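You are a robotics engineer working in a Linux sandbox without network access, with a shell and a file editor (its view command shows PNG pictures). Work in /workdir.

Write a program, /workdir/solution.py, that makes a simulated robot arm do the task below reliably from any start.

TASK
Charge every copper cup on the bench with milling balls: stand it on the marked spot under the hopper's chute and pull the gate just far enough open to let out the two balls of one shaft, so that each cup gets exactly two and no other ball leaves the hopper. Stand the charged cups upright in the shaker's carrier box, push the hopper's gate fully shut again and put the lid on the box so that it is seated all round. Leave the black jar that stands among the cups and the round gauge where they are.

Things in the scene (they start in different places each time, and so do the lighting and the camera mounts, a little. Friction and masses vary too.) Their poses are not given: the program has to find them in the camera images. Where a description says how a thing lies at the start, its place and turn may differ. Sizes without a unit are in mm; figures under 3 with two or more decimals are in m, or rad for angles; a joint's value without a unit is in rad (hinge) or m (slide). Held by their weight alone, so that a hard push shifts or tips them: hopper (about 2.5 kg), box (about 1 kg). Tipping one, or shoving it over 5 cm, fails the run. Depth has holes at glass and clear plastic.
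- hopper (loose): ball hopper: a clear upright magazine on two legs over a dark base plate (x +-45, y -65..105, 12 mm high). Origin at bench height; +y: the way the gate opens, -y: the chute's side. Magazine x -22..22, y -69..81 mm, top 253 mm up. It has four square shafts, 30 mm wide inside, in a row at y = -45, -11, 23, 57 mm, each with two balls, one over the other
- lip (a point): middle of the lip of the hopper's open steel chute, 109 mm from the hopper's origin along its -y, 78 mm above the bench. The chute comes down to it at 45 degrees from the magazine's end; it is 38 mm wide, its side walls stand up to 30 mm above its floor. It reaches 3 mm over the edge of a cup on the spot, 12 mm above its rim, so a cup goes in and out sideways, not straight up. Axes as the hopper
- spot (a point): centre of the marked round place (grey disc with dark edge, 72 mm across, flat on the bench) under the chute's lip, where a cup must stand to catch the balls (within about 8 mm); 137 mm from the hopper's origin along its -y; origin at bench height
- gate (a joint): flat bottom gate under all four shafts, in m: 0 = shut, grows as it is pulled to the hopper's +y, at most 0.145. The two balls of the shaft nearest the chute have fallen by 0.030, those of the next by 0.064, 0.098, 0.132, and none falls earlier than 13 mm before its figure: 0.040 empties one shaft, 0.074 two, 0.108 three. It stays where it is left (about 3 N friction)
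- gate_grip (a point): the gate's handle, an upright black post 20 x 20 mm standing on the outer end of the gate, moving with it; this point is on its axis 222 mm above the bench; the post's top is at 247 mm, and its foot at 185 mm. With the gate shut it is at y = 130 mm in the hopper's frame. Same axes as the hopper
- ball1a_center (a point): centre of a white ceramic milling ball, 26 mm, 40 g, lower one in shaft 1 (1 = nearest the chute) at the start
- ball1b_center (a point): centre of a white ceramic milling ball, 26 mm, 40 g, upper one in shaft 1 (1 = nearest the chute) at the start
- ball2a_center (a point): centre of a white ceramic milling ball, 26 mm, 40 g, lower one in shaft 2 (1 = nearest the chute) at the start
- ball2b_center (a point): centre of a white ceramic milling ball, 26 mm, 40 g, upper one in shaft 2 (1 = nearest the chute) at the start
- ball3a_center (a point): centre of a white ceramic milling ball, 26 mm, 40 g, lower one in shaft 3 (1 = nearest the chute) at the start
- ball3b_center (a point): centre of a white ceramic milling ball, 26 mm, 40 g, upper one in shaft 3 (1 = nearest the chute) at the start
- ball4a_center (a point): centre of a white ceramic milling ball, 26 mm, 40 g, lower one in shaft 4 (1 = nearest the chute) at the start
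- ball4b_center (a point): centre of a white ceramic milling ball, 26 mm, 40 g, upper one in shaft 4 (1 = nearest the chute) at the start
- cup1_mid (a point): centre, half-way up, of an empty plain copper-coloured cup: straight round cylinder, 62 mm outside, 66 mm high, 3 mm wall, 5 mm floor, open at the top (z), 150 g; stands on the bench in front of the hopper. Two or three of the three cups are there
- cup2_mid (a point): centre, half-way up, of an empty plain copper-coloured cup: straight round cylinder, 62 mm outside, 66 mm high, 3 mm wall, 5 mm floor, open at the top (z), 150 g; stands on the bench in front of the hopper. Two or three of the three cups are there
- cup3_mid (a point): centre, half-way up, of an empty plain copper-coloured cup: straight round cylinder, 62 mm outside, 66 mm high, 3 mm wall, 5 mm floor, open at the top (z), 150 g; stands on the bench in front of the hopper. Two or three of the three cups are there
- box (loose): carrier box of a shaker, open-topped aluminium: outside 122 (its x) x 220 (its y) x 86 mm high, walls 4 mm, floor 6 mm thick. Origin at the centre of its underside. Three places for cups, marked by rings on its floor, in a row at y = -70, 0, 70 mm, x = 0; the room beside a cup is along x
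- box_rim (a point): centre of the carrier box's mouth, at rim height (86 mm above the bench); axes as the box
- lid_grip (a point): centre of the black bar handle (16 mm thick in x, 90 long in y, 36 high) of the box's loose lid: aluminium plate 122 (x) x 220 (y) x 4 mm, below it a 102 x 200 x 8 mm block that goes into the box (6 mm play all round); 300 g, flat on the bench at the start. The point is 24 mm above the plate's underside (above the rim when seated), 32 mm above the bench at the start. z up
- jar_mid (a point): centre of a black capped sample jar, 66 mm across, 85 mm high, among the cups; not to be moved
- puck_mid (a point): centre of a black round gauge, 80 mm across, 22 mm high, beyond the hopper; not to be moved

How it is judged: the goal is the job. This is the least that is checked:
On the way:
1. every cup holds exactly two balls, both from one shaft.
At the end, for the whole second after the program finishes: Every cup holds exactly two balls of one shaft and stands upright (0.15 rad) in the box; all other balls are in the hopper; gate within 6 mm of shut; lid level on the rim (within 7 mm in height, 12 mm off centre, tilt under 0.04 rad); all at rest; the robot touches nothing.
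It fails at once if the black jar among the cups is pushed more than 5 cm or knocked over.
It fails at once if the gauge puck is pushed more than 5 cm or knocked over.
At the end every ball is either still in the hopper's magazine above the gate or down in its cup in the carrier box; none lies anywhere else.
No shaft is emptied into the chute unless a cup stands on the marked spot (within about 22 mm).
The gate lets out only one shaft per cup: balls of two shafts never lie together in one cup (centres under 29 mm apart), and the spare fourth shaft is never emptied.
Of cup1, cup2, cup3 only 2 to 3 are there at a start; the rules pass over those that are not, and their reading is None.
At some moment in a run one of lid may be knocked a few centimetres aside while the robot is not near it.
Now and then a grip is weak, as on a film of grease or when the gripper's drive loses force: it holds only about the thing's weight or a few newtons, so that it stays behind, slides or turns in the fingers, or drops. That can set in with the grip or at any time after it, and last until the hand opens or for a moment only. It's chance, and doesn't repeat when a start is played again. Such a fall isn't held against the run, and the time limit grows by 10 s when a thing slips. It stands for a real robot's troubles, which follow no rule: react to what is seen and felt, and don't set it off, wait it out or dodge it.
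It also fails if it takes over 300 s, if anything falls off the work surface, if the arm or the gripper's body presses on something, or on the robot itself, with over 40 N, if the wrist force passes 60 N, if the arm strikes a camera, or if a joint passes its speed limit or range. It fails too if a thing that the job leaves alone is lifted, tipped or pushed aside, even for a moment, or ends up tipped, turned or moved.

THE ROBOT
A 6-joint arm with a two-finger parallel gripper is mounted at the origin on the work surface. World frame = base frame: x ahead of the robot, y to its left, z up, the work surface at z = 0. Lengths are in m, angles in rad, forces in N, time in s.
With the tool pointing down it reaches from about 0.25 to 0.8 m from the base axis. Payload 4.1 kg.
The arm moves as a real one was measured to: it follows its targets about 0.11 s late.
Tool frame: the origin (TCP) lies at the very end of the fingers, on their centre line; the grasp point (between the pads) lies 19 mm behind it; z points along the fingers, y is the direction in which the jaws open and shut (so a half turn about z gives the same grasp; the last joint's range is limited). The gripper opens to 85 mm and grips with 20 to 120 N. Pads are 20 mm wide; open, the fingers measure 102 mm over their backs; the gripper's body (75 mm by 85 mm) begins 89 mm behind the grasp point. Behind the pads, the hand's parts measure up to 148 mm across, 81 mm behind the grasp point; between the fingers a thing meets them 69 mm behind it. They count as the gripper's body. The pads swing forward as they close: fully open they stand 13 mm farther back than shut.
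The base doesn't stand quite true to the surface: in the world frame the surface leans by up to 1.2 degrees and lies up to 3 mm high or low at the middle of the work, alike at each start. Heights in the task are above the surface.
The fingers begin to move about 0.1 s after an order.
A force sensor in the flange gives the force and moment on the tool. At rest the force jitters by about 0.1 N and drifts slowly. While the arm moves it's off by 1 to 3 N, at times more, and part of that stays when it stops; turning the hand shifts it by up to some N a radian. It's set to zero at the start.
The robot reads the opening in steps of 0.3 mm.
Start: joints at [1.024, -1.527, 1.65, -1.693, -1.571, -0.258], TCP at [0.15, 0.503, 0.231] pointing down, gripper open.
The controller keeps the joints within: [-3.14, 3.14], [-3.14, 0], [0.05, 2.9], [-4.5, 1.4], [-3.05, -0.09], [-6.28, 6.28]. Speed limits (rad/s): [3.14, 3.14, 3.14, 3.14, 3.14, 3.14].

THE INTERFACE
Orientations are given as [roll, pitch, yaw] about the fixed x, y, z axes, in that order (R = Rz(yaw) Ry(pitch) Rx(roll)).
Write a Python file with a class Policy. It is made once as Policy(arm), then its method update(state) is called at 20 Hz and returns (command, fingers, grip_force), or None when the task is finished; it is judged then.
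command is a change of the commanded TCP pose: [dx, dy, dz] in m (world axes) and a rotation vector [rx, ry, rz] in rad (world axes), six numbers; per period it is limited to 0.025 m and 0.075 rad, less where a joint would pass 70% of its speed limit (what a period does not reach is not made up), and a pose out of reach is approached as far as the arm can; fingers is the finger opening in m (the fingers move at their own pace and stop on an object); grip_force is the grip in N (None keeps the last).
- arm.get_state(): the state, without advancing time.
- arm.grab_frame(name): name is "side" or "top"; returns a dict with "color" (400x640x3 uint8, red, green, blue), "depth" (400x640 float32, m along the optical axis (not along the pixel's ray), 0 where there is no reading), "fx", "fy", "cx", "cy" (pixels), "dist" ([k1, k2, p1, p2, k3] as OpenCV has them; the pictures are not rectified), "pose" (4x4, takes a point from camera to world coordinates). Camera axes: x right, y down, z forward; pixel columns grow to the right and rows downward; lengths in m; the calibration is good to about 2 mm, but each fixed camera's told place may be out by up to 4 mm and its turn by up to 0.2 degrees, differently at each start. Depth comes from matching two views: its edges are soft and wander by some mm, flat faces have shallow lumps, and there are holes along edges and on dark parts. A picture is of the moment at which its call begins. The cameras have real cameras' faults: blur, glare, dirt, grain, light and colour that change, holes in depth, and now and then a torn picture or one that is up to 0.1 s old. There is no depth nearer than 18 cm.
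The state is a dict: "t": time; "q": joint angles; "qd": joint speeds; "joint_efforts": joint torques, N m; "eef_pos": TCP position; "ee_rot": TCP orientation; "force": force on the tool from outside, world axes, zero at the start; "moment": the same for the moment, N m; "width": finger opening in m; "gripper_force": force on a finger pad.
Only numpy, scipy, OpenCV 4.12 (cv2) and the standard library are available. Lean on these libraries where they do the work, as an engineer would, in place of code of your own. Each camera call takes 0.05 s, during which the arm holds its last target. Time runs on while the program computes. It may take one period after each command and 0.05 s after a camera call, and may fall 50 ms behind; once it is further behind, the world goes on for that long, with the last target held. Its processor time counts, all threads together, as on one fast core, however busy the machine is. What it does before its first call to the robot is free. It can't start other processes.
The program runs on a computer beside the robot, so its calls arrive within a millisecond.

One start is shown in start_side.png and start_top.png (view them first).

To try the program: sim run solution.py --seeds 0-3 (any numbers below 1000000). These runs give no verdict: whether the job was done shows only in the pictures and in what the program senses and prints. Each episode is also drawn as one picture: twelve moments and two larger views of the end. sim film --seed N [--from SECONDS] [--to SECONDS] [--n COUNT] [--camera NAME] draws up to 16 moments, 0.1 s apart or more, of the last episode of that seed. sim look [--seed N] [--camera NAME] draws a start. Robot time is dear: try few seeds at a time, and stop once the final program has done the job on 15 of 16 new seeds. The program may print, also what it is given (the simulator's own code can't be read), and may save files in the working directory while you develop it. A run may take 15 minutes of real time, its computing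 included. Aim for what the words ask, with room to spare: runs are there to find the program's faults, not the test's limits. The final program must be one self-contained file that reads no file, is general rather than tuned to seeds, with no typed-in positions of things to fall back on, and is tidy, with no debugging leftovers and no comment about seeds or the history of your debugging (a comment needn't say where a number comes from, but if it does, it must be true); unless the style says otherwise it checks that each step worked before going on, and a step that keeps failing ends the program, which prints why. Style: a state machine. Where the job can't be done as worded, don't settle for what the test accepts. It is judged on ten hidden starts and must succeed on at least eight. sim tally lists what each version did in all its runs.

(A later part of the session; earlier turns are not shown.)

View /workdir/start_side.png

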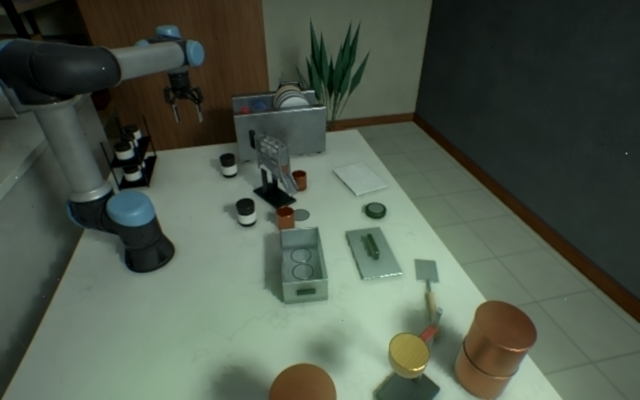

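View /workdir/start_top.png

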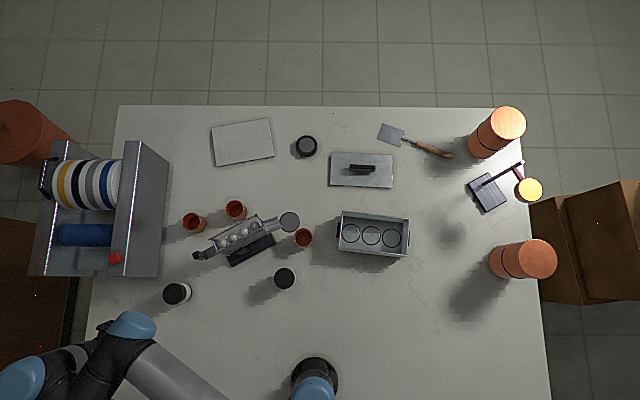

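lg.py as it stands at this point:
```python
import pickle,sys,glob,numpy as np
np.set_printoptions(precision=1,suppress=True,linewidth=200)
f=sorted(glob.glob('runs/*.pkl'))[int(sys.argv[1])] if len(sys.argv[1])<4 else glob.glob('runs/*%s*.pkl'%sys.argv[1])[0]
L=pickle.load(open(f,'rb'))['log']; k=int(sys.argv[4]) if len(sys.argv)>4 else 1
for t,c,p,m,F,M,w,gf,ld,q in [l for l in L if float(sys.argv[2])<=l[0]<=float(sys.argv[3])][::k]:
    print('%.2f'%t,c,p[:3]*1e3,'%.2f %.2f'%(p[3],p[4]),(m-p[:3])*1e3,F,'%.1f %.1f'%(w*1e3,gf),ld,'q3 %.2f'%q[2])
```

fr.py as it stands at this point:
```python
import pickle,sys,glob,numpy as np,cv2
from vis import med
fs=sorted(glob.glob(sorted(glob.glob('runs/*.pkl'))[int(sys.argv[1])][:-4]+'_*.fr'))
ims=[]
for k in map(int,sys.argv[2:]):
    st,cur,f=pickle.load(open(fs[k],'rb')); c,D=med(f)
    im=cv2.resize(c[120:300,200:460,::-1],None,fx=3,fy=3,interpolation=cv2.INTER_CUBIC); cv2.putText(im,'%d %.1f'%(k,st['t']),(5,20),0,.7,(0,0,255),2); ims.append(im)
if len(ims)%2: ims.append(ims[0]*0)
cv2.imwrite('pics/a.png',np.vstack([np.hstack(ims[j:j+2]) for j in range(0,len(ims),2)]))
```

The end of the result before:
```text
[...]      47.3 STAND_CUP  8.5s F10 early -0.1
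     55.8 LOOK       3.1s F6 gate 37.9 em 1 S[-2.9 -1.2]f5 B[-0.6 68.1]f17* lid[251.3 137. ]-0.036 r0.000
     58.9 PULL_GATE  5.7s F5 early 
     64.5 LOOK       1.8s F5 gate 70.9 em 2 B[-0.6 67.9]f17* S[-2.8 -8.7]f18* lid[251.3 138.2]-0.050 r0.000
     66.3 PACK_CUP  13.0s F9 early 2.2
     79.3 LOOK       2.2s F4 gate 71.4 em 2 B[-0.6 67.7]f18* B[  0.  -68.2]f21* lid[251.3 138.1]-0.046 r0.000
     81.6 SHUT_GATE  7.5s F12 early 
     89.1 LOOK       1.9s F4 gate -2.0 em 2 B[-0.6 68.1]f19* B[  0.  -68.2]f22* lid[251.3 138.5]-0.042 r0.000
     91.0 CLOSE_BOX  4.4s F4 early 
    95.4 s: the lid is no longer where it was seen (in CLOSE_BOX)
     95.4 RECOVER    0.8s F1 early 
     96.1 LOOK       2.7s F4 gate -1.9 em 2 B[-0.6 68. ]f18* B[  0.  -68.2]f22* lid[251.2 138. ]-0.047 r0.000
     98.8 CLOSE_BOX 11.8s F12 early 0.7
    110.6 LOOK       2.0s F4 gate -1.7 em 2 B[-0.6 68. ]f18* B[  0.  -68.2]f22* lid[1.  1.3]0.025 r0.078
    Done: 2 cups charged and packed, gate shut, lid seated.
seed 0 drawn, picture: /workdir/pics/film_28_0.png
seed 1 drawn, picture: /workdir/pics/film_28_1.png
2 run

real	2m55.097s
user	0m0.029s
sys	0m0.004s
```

View /workdir/pics/film_28_0.png

```bash
cd /workdir; python3 lg.py -1 55 61.5 2; python3 lg.py -1 0 14 8; python3 fr.py -1 2 3 10 11 12 13; cp pics/a.png pics/b.png; python3 fr.py -2 9 10 11 12
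```

View /workdir/pics/b.png

View /workdir/pics/a.png

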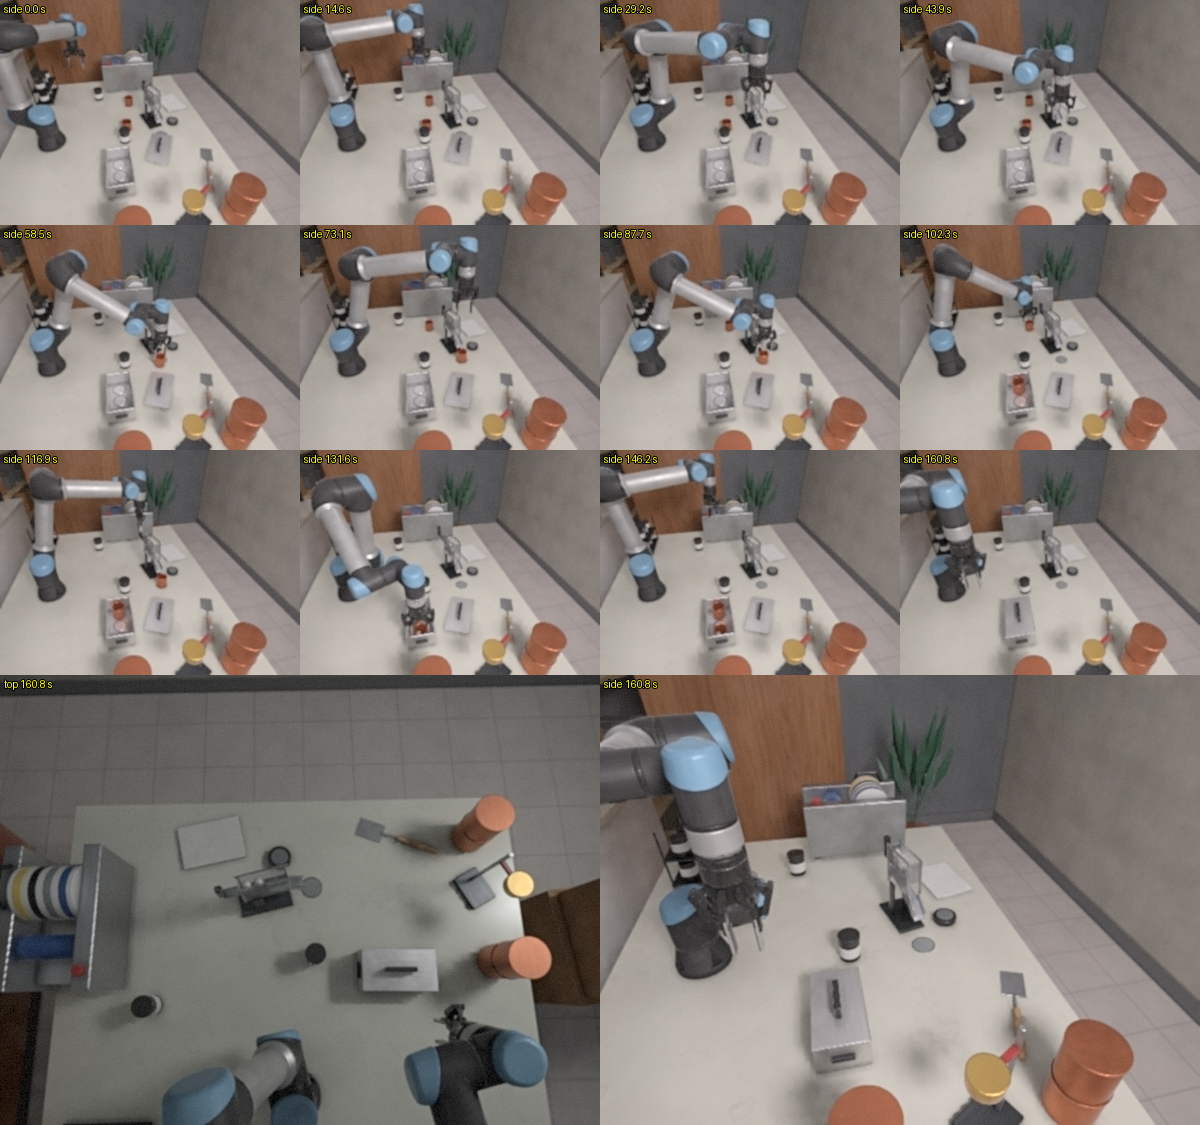

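```text
55.00 STAND_CUP [442.7  30.9  95. ] -2.92 0.00 [ 0.2 -0.1 31. ] [  0.3 -12.6   0.3] 85.1 0.0 None q3 2.07
55.10 STAND_CUP [442.7  30.9  75. ] -2.92 0.00 [ 0.2 -0.1 31. ] [  0.3 -12.7  -0.2] 85.1 0.0 None q3 2.11
55.20 STAND_CUP [442.7  30.9  55. ] -2.92 0.00 [ 0.3 -0.1 31. ] [  0.5 -11.8  -0. ] 85.1 0.0 None q3 2.14
55.30 STAND_CUP [442.7  30.9  37.5] -2.92 0.00 [ 0.3 -0.1 28.4] [  1.4 -13.    0.2] 85.1 0.0 None q3 2.17
55.40 STAND_CUP [442.7  30.9  30. ] -2.92 0.00 [ 0.1 -0.  16.9] [  0.9 -12.4  -0.5] 85.1 0.0 None q3 2.20
55.50 STAND_CUP [442.7  30.9  30. ] -2.92 0.00 [-0.3  0.   4.5] [  0.7 -12.4  -0.4] 85.1 0.0 None q3 2.22
55.60 STAND_CUP [442.7  30.9  30. ] -2.92 0.00 [-0.2  0.   0.7] [  0.9 -12.4  -0.6] 85.1 0.0 None q3 2.22
55.70 STAND_CUP [442.7  30.9  30. ] -2.92 0.00 [-0.1  0.   0.1] [  0.6 -12.8   0.2] 85.1 0.0 None q3 2.22
55.80 STAND_CUP [442.7  30.9  30. ] -2.92 0.00 [-0.  0. -0.] [  0.4 -12.8   0.2] 85.1 0.0 None q3 2.22
55.90 STAND_CUP [442.7  30.9  30. ] -2.92 0.00 [-0.  0. -0.] [  0.6 -12.6  -0.1] 71.7 0.0 None q3 2.22
56.00 STAND_CUP [442.7  30.9  30. ] -2.92 0.00 [ 0.4 -0.1  0.4] [  0.3 -12.7   6.6] 61.9 20.4 None q3 2.22
56.10 STAND_CUP [442.7  30.9  30. ] -2.92 0.00 [ 0.4 -0.1  0.3] [  0.5 -12.2   6.5] 61.9 20.5 None q3 2.22
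56.20 STAND_CUP [442.7  30.9  32.7] -2.92 0.00 [ 0.  -0.  -2.6] [  0.4 -13.5  -0.3] 59.9 13.1 cup q3 2.22
56.30 STAND_CUP [442.7  30.9  42. ] -2.92 0.00 [ -0.2   0.  -11. ] [  0.5 -12.4  -2. ] 60.1 3.5 cup q3 2.22
56.40 STAND_CUP [442.7  30.9  44. ] -2.92 0.00 [-0.2  0.  -6.8] [  0.7 -12.   -0.7] 60.1 3.0 cup q3 2.21
56.50 STAND_CUP [442.7  30.9  44. ] -2.92 0.00 [ 0.2 -0.  -1.4] [  1.1 -12.8  -0.1] 60.1 2.8 cup q3 2.21
56.60 STAND_CUP [444.4  31.2  44. ] -2.92 0.00 [-1.7 -0.4 -0.2] [  1.1 -11.9  -0.3] 60.1 3.2 cup q3 2.20
56.70 STAND_CUP [448.  32.  44.] -2.92 0.00 [-4.7 -1.  -0. ] [  0.1 -11.5   0.1] 60.1 3.5 cup q3 2.20
56.80 STAND_CUP [448.  32.  44.] -2.92 0.00 [-1.9 -0.4 -0. ] [ -0.2 -12.8  -0.6] 60.1 3.4 cup q3 2.20
56.90 STAND_CUP [450.6  31.7  44. ] -2.92 0.00 [-3.   0.3 -0. ] [ -0.1 -12.8   0.5] 60.1 3.5 cup q3 2.19
57.00 STAND_CUP [463.   27.4  44. ] -2.92 0.00 [-14.    4.4  -0.1] [ -1.9 -12.    0.1] 60.1 3.5 cup q3 2.19
57.10 STAND_CUP [476.3  18.7  44. ] -2.92 0.00 [-19.7  10.9   0. ] [ -0.7 -11.5  -0.8] 60.1 3.4 cup q3 2.17
57.20 STAND_CUP [487.8   7.7  44. ] -2.92 0.00 [-18.7  15.5   0.1] [  0.3 -11.8  -0.2] 60.1 3.4 cup q3 2.14
57.30 STAND_CUP [497.9  -4.7  44. ] -2.92 0.00 [-16.5  18.3   0.1] [ -0.4 -12.8   0.8] 60.1 3.5 cup q3 2.11
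57.40 STAND_CUP [506.7 -18.   44. ] -2.92 0.00 [-14.4  20.1   0. ] [  0.8 -11.2  -0.4] 60.1 3.5 cup q3 2.08
57.50 STAND_CUP [514.1 -32.1  44. ] -2.92 0.00 [-12.3  21.5   0. ] [  0.9 -11.7  -1.1] 60.1 3.5 cup q3 2.05
57.60 STAND_CUP [522.2 -45.9  44. ] -2.92 0.00 [-12.2  21.6   0. ] [ -0.1 -11.3  -0.3] 60.1 3.6 cup q3 2.03
57.70 STAND_CUP [531.8 -58.6  44. ] -2.92 0.00 [-14.   20.4   0. ] [  0.  -11.4  -0.8] 60.1 3.5 cup q3 2.01
57.80 STAND_CUP [542.5 -70.5  44. ] -2.92 0.00 [-15.9  19.    0. ] [  0.2 -12.    0.2] 60.1 3.5 cup q3 1.98
57.90 STAND_CUP [554.1 -81.4  44. ] -2.92 0.00 [-17.4  17.6   0. ] [  0.6 -11.8  -1. ] 60.1 3.5 cup q3 1.95
58.00 STAND_CUP [566.6 -91.4  44. ] -2.92 0.00 [-18.8  16.1   0. ] [  0.6 -11.7  -0.2] 60.1 3.5 cup q3 1.91
58.10 STAND_CUP [580.5 -99.   44. ] -2.92 0.00 [-20.7  13.2   0. ] [  0.8 -12.9  -0.2] 60.1 3.4 cup q3 1.87
58.20 STAND_CUP [ 595.9 -102.7   44. ] -2.92 0.00 [-22.9   8.    0. ] [  0.1 -12.5   0.1] 60.1 3.4 cup q3 1.83
58.30 STAND_CUP [ 611.3 -100.7   44. ] -2.92 0.00 [-23.7   0.3   0. ] [ -0.1 -12.5  -0.7] 60.1 3.4 cup q3 1.79
58.40 STAND_CUP [625.3 -93.4  44. ] -2.92 0.00 [-22.5  -8.2   0. ] [  0.1 -12.6   0. ] 60.1 3.4 cup q3 1.74
58.50 STAND_CUP [631.8 -88.2  44. ] -2.92 0.00 [-14.4  -9.2  -0. ] [  0.7 -12.6  -0.3] 60.1 3.5 cup q3 1.70
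58.60 STAND_CUP [632. -88.  44.] -2.92 0.00 [-4.2 -3.1 -0. ] [  0.8 -11.5  -0.3] 60.1 3.5 cup q3 1.67
58.70 STAND_CUP [632. -88.  44.] -2.92 0.00 [-0.7 -0.5 -0.1] [  0.2 -12.    0.2] 60.1 3.7 cup q3 1.66
58.80 STAND_CUP [632.  -88.   38.3] -2.92 0.00 [-0.1 -0.1  5.5] [  0.1 -11.9   0.2] 60.1 3.6 cup q3 1.66
58.90 STAND_CUP [632. -88.  35.] -2.92 0.00 [ 0.1 -0.1  6.1] [  0.1 -11.4   0.7] 60.1 3.5 cup q3 1.66
59.00 STAND_CUP [632. -88.  35.] -2.92 0.00 [-0.1  0.   1.5] [  0.7 -12.3   0.1] 60.1 3.2 cup q3 1.66
59.10 STAND_CUP [633.  -85.5  35. ] -2.92 0.00 [-1.  -2.5  0.2] [  0.7 -12.6   0.4] 60.1 3.3 cup q3 1.67
59.20 STAND_CUP [637.7 -73.1  35. ] -2.92 0.00 [ -5.4 -14.    0. ] [  0.5 -13.3   0.2] 60.1 3.3 cup q3 1.66
59.30 STAND_CUP [641.6 -63.1  35. ] -2.92 0.00 [ -6.3 -16.6  -0. ] [  0.9 -12.6  -1. ] 60.1 3.3 cup q3 1.66
59.40 STAND_CUP [642.1 -61.9  35. ] -2.92 0.00 [-2.5 -6.7 -0. ] [  1.5 -11.5   0.4] 60.1 3.3 cup q3 1.65
59.50 STAND_CUP [642.1 -61.9  35. ] -2.92 0.00 [-0.5 -1.2 -0. ] [  0.6 -12.4   0. ] 60.1 3.3 cup q3 1.64
59.60 STAND_CUP [642.1 -61.9  33. ] -2.92 0.00 [-0.1 -0.1  1.9] [  0.1 -12.7   1. ] 60.1 3.3 cup q3 1.64
59.70 STAND_CUP [642.1 -61.9  33. ] -2.92 0.00 [-0.  -0.   0.6] [  1.3 -11.9  -0.7] 60.1 3.4 cup q3 1.65
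59.80 STAND_CUP [642.1 -61.9  32.2] -2.92 0.00 [-0.   0.   0.9] [  0.5 -12.4  -0.2] 60.1 3.4 cup q3 1.65
59.90 STAND_CUP [642.1 -61.9  31.4] -2.92 0.00 [ 0.  -0.   1.2] [  0.9 -12.7   0.1] 60.1 3.5 cup q3 1.65
60.00 STAND_CUP [642.1 -61.9  30.6] -2.92 0.00 [-0.  -0.   1.2] [  1.4 -12.7  -0.3] 60.1 3.6 cup q3 1.65
60.10 STAND_CUP [642.1 -61.9  29.8] -2.92 0.00 [ 0.  -0.   1.3] [  1.2 -12.6  -0.3] 60.1 3.6 cup q3 1.65
60.20 STAND_CUP [642.1 -61.9  29. ] -2.92 0.00 [ 0.  -0.   1.3] [  0.9 -11.7   0.4] 60.1 3.7 cup q3 1.65
60.30 STAND_CUP [642.1 -61.9  28.2] -2.92 0.00 [ 0.  -0.   1.3] [  0.3 -11.8   0.6] 60.1 3.7 cup q3 1.65
60.40 STAND_CUP [642.1 -61.9  27.4] -2.92 0.00 [-0.  -0.   1.3] [  0.1 -11.9   0.1] 60.4 3.4 cup q3 1.65
60.50 STAND_CUP [642.1 -61.9  26.6] -2.92 0.00 [ 0.  -0.   1.3] [  0.7 -12.1  -0.3] 60.4 3.4 cup q3 1.65
60.60 STAND_CUP [642.1 -61.9  26. ] -2.92 0.00 [-0.  -0.   1.1] [  0.6 -12.6   0.3] 60.4 3.4 cup q3 1.65
60.70 STAND_CUP [642.1 -61.9  26. ] -2.92 0.00 [-0.  -0.   0.3] [  0.7 -12.9   0.6] 60.4 3.4 cup q3 1.65
60.80 STAND_CUP [642.1 -61.9  26. ] -2.92 0.00 [-0.  -0.   0.1] [  0.9 -13.    0.3] 60.4 3.4 None q3 1.65
60.90 STAND_CUP [642.1 -61.9  26. ] -2.92 0.00 [-0.  0.  0.] [  1.  -12.8   0.3] 66.3 0.0 None q3 1.65
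61.00 STAND_CUP [642.1 -61.9  26. ] -2.92 0.00 [-0.  0. -0.] [  1.  -13.1   0.1] 72.0 0.0 None q3 1.65
61.10 STAND_CUP [642.1 -61.9  26. ] -2.92 0.00 [-0.  0. -0.] [  1.3 -12.9   0.4] 72.0 0.0 None q3 1.65
61.20 LOOK [642.1 -61.9  33.5] -2.92 0.00 [-0.1  0.  -7.4] [  1.1 -12.8  -0.5] 72.0 0.0 None q3 1.65
61.30 LOOK [642.1 -61.9  51. ] -2.92 0.00 [ -0.3   0.1 -21.5] [  0.6 -12.1  -1.1] 72.0 0.0 None q3 1.65
61.40 LOOK [642.1 -61.9  78.5] -2.92 0.00 [ -0.3   0.  -36.9] [ -0.4 -12.2  -1.1] 72.0 0.0 None q3 1.64
61.50 LOOK [642.1 -61.9 108.5] -2.92 0.00 [ -0.2   0.  -45. ] [  0.7 -12.8  -1.4] 72.0 0.0 None q3 1.61
0.05 CALIBRATE [148.3 505.  231. ] -0.29 -0.01 [-0.  -0.  -2.5] [-0.1 -0.   0. ] 85.3 0.0 None q3 1.65
1.56 CALIBRATE [148.4 505.4 305.3] -0.29 -0.01 [  0.1   0.1 -27.6] [-1.1  0.6  0. ] 85.1 0.0 None q3 1.53
1.96 CALIBRATE [157.9 503.7 310. ] -0.31 -0.01 [-9.4  1.7 -0.1] [-0.4  0.4 -1. ] 85.1 0.0 None q3 1.44
2.36 CALIBRATE [298.1 459.1 310. ] -0.66 -0.00 [-64.   24.9   0.1] [-0.6  1.  -0.8] 85.1 0.0 None q3 1.42
2.76 CALIBRATE [445.5 359.3 310. ] -1.06 -0.00 [-53.1  44.1  -0. ] [ 4.4  0.3 -1.5] 85.1 0.0 None q3 1.35
3.16 CALIBRATE [490.6 314.5 310. ] -1.20 0.00 [-3.6  3.9 -0.2] [ 5.  -4.1 -1. ] 85.1 0.0 None q3 1.30
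3.56 CALIBRATE [490.6 314.5 265. ] -1.20 0.00 [ 0.3  0.1 29.3] [ 4.7 -4.3  0.6] 85.1 0.0 None q3 1.34
3.96 CALIBRATE [490.6 314.5 185. ] -1.20 0.00 [ 0.2  0.1 31. ] [ 4.1 -2.9  0.2] 85.1 0.0 None q3 1.53
4.36 CALIBRATE [490.6 314.5 105. ] -1.20 0.00 [ 0.2  0.1 31. ] [ 4.2 -3.3 -0.6] 85.1 0.0 None q3 1.68
4.76 CALIBRATE [490.6 314.5  32.5] -1.20 0.00 [ 0.2  0.1 23.5] [ 4.7 -3.7 -1. ] 85.1 0.0 None q3 1.80
5.16 CALIBRATE [490.6 314.5  30. ] -1.20 0.00 [-0. -0.  0.] [ 3.7 -3.6 -0. ] 85.1 0.0 None q3 1.83
5.56 CALIBRATE [490.6 314.5  30. ] -1.20 0.00 [0.3 0.1 0.4] [ 4.1 -3.   4.4] 60.7 22.2 None q3 1.83
5.96 CALIBRATE [490.6 314.5  30. ] -1.20 0.00 [0. 0. 0.] [ 4.1 -3.1 -0.3] 85.1 0.0 None q3 1.83
6.36 CALIBRATE [490.6 314.5  85. ] -1.20 0.00 [ -0.1  -0.1 -30.5] [ 4.3 -3.8 -0.9] 85.1 0.0 None q3 1.80
6.76 CALIBRATE [490.6 314.5 100. ] -1.21 0.00 [ 0.1  0.  -0.2] [ 4.  -2.6 -0.7] 85.1 0.0 None q3 1.74
7.16 CALIBRATE [490.6 314.5 100. ] -1.65 0.00 [-0.  0.  0.] [ 5.4 -4.4  0.3] 85.1 0.0 None q3 1.74
7.56 CALIBRATE [490.6 314.5 100. ] -2.13 0.00 [-0.  0.  0.] [ 5.1 -7.4 -0.5] 85.1 0.0 None q3 1.74
7.96 CALIBRATE [490.6 314.5 100. ] -2.61 0.00 [-0.  0. -0.] [  2.6 -10.8  -0.6] 85.1 0.0 None q3 1.74
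8.36 CALIBRATE [490.6 314.5 100. ] -2.77 0.00 [0. 0. 0.] [  1.5 -12.7  -0.4] 85.1 0.0 None q3 1.74
8.76 CALIBRATE [490.6 314.5  55. ] -2.77 0.00 [ 0.4  0.2 29.3] [  2.8 -11.9   0.6] 85.1 0.0 None q3 1.76
9.16 CALIBRATE [490.6 314.5  30. ] -2.77 0.00 [-0.2 -0.1  0.6] [  1.8 -11.5  -0.3] 85.1 0.0 None q3 1.83
9.56 CALIBRATE [490.6 314.5  30. ] -2.77 0.00 [0.3 0.1 0.4] [  2.4 -11.5   4.1] 61.4 22.0 None q3 1.83
9.96 CALIBRATE [490.6 314.5  30. ] -2.77 0.00 [-0. -0.  0.] [  1.7 -12.3   0.6] 82.2 0.0 None q3 1.83
10.36 CALIBRATE [490.6 314.5  55. ] -2.77 0.00 [ -0.2  -0.1 -21.5] [  1.4 -12.8  -1.2] 85.1 0.0 None q3 1.83
10.76 CALIBRATE [490.6 314.5 172.5] -2.77 0.00 [  0.4   0.1 -46.6] [  0.3 -12.7   0.4] 85.1 0.0 None q3 1.70
11.16 CALIBRATE [490.6 314.5 288.3] -2.77 0.00 [  0.4   0.2 -42.4] [  0.7 -11.1  -1.8] 85.1 0.0 None q3 1.46
11.56 CALIBRATE [490.6 314.5 310. ] -2.77 0.00 [ 0.1  0.  -0.5] [  1.4 -11.7  -0.2] 85.1 0.0 None q3 1.29
11.96 CALIBRATE [387.9 359.4 310. ] -2.77 0.00 [ 59.  -23.3  -0.2] [  4.3 -12.8  -1.2] 85.1 0.0 None q3 1.36
12.36 CALIBRATE [211.5 381.4 310. ] -2.77 0.00 [69.  -0.   0.2] [  2.7 -10.8  -1.1] 85.1 0.0 None q3 1.58
12.76 CALIBRATE [144.9 372.8 310. ] -2.77 0.00 [5.9 1.3 0.3] [  0.3 -11.7   0.1] 85.1 0.0 None q3 1.72
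13.86 CLEAR_LID [216.7 364.3 310. ] -2.85 0.00 [-46.    8.7   0.2] [ -1.2 -11.5  -0.2] 64.0 0.0 None q3 1.71
```

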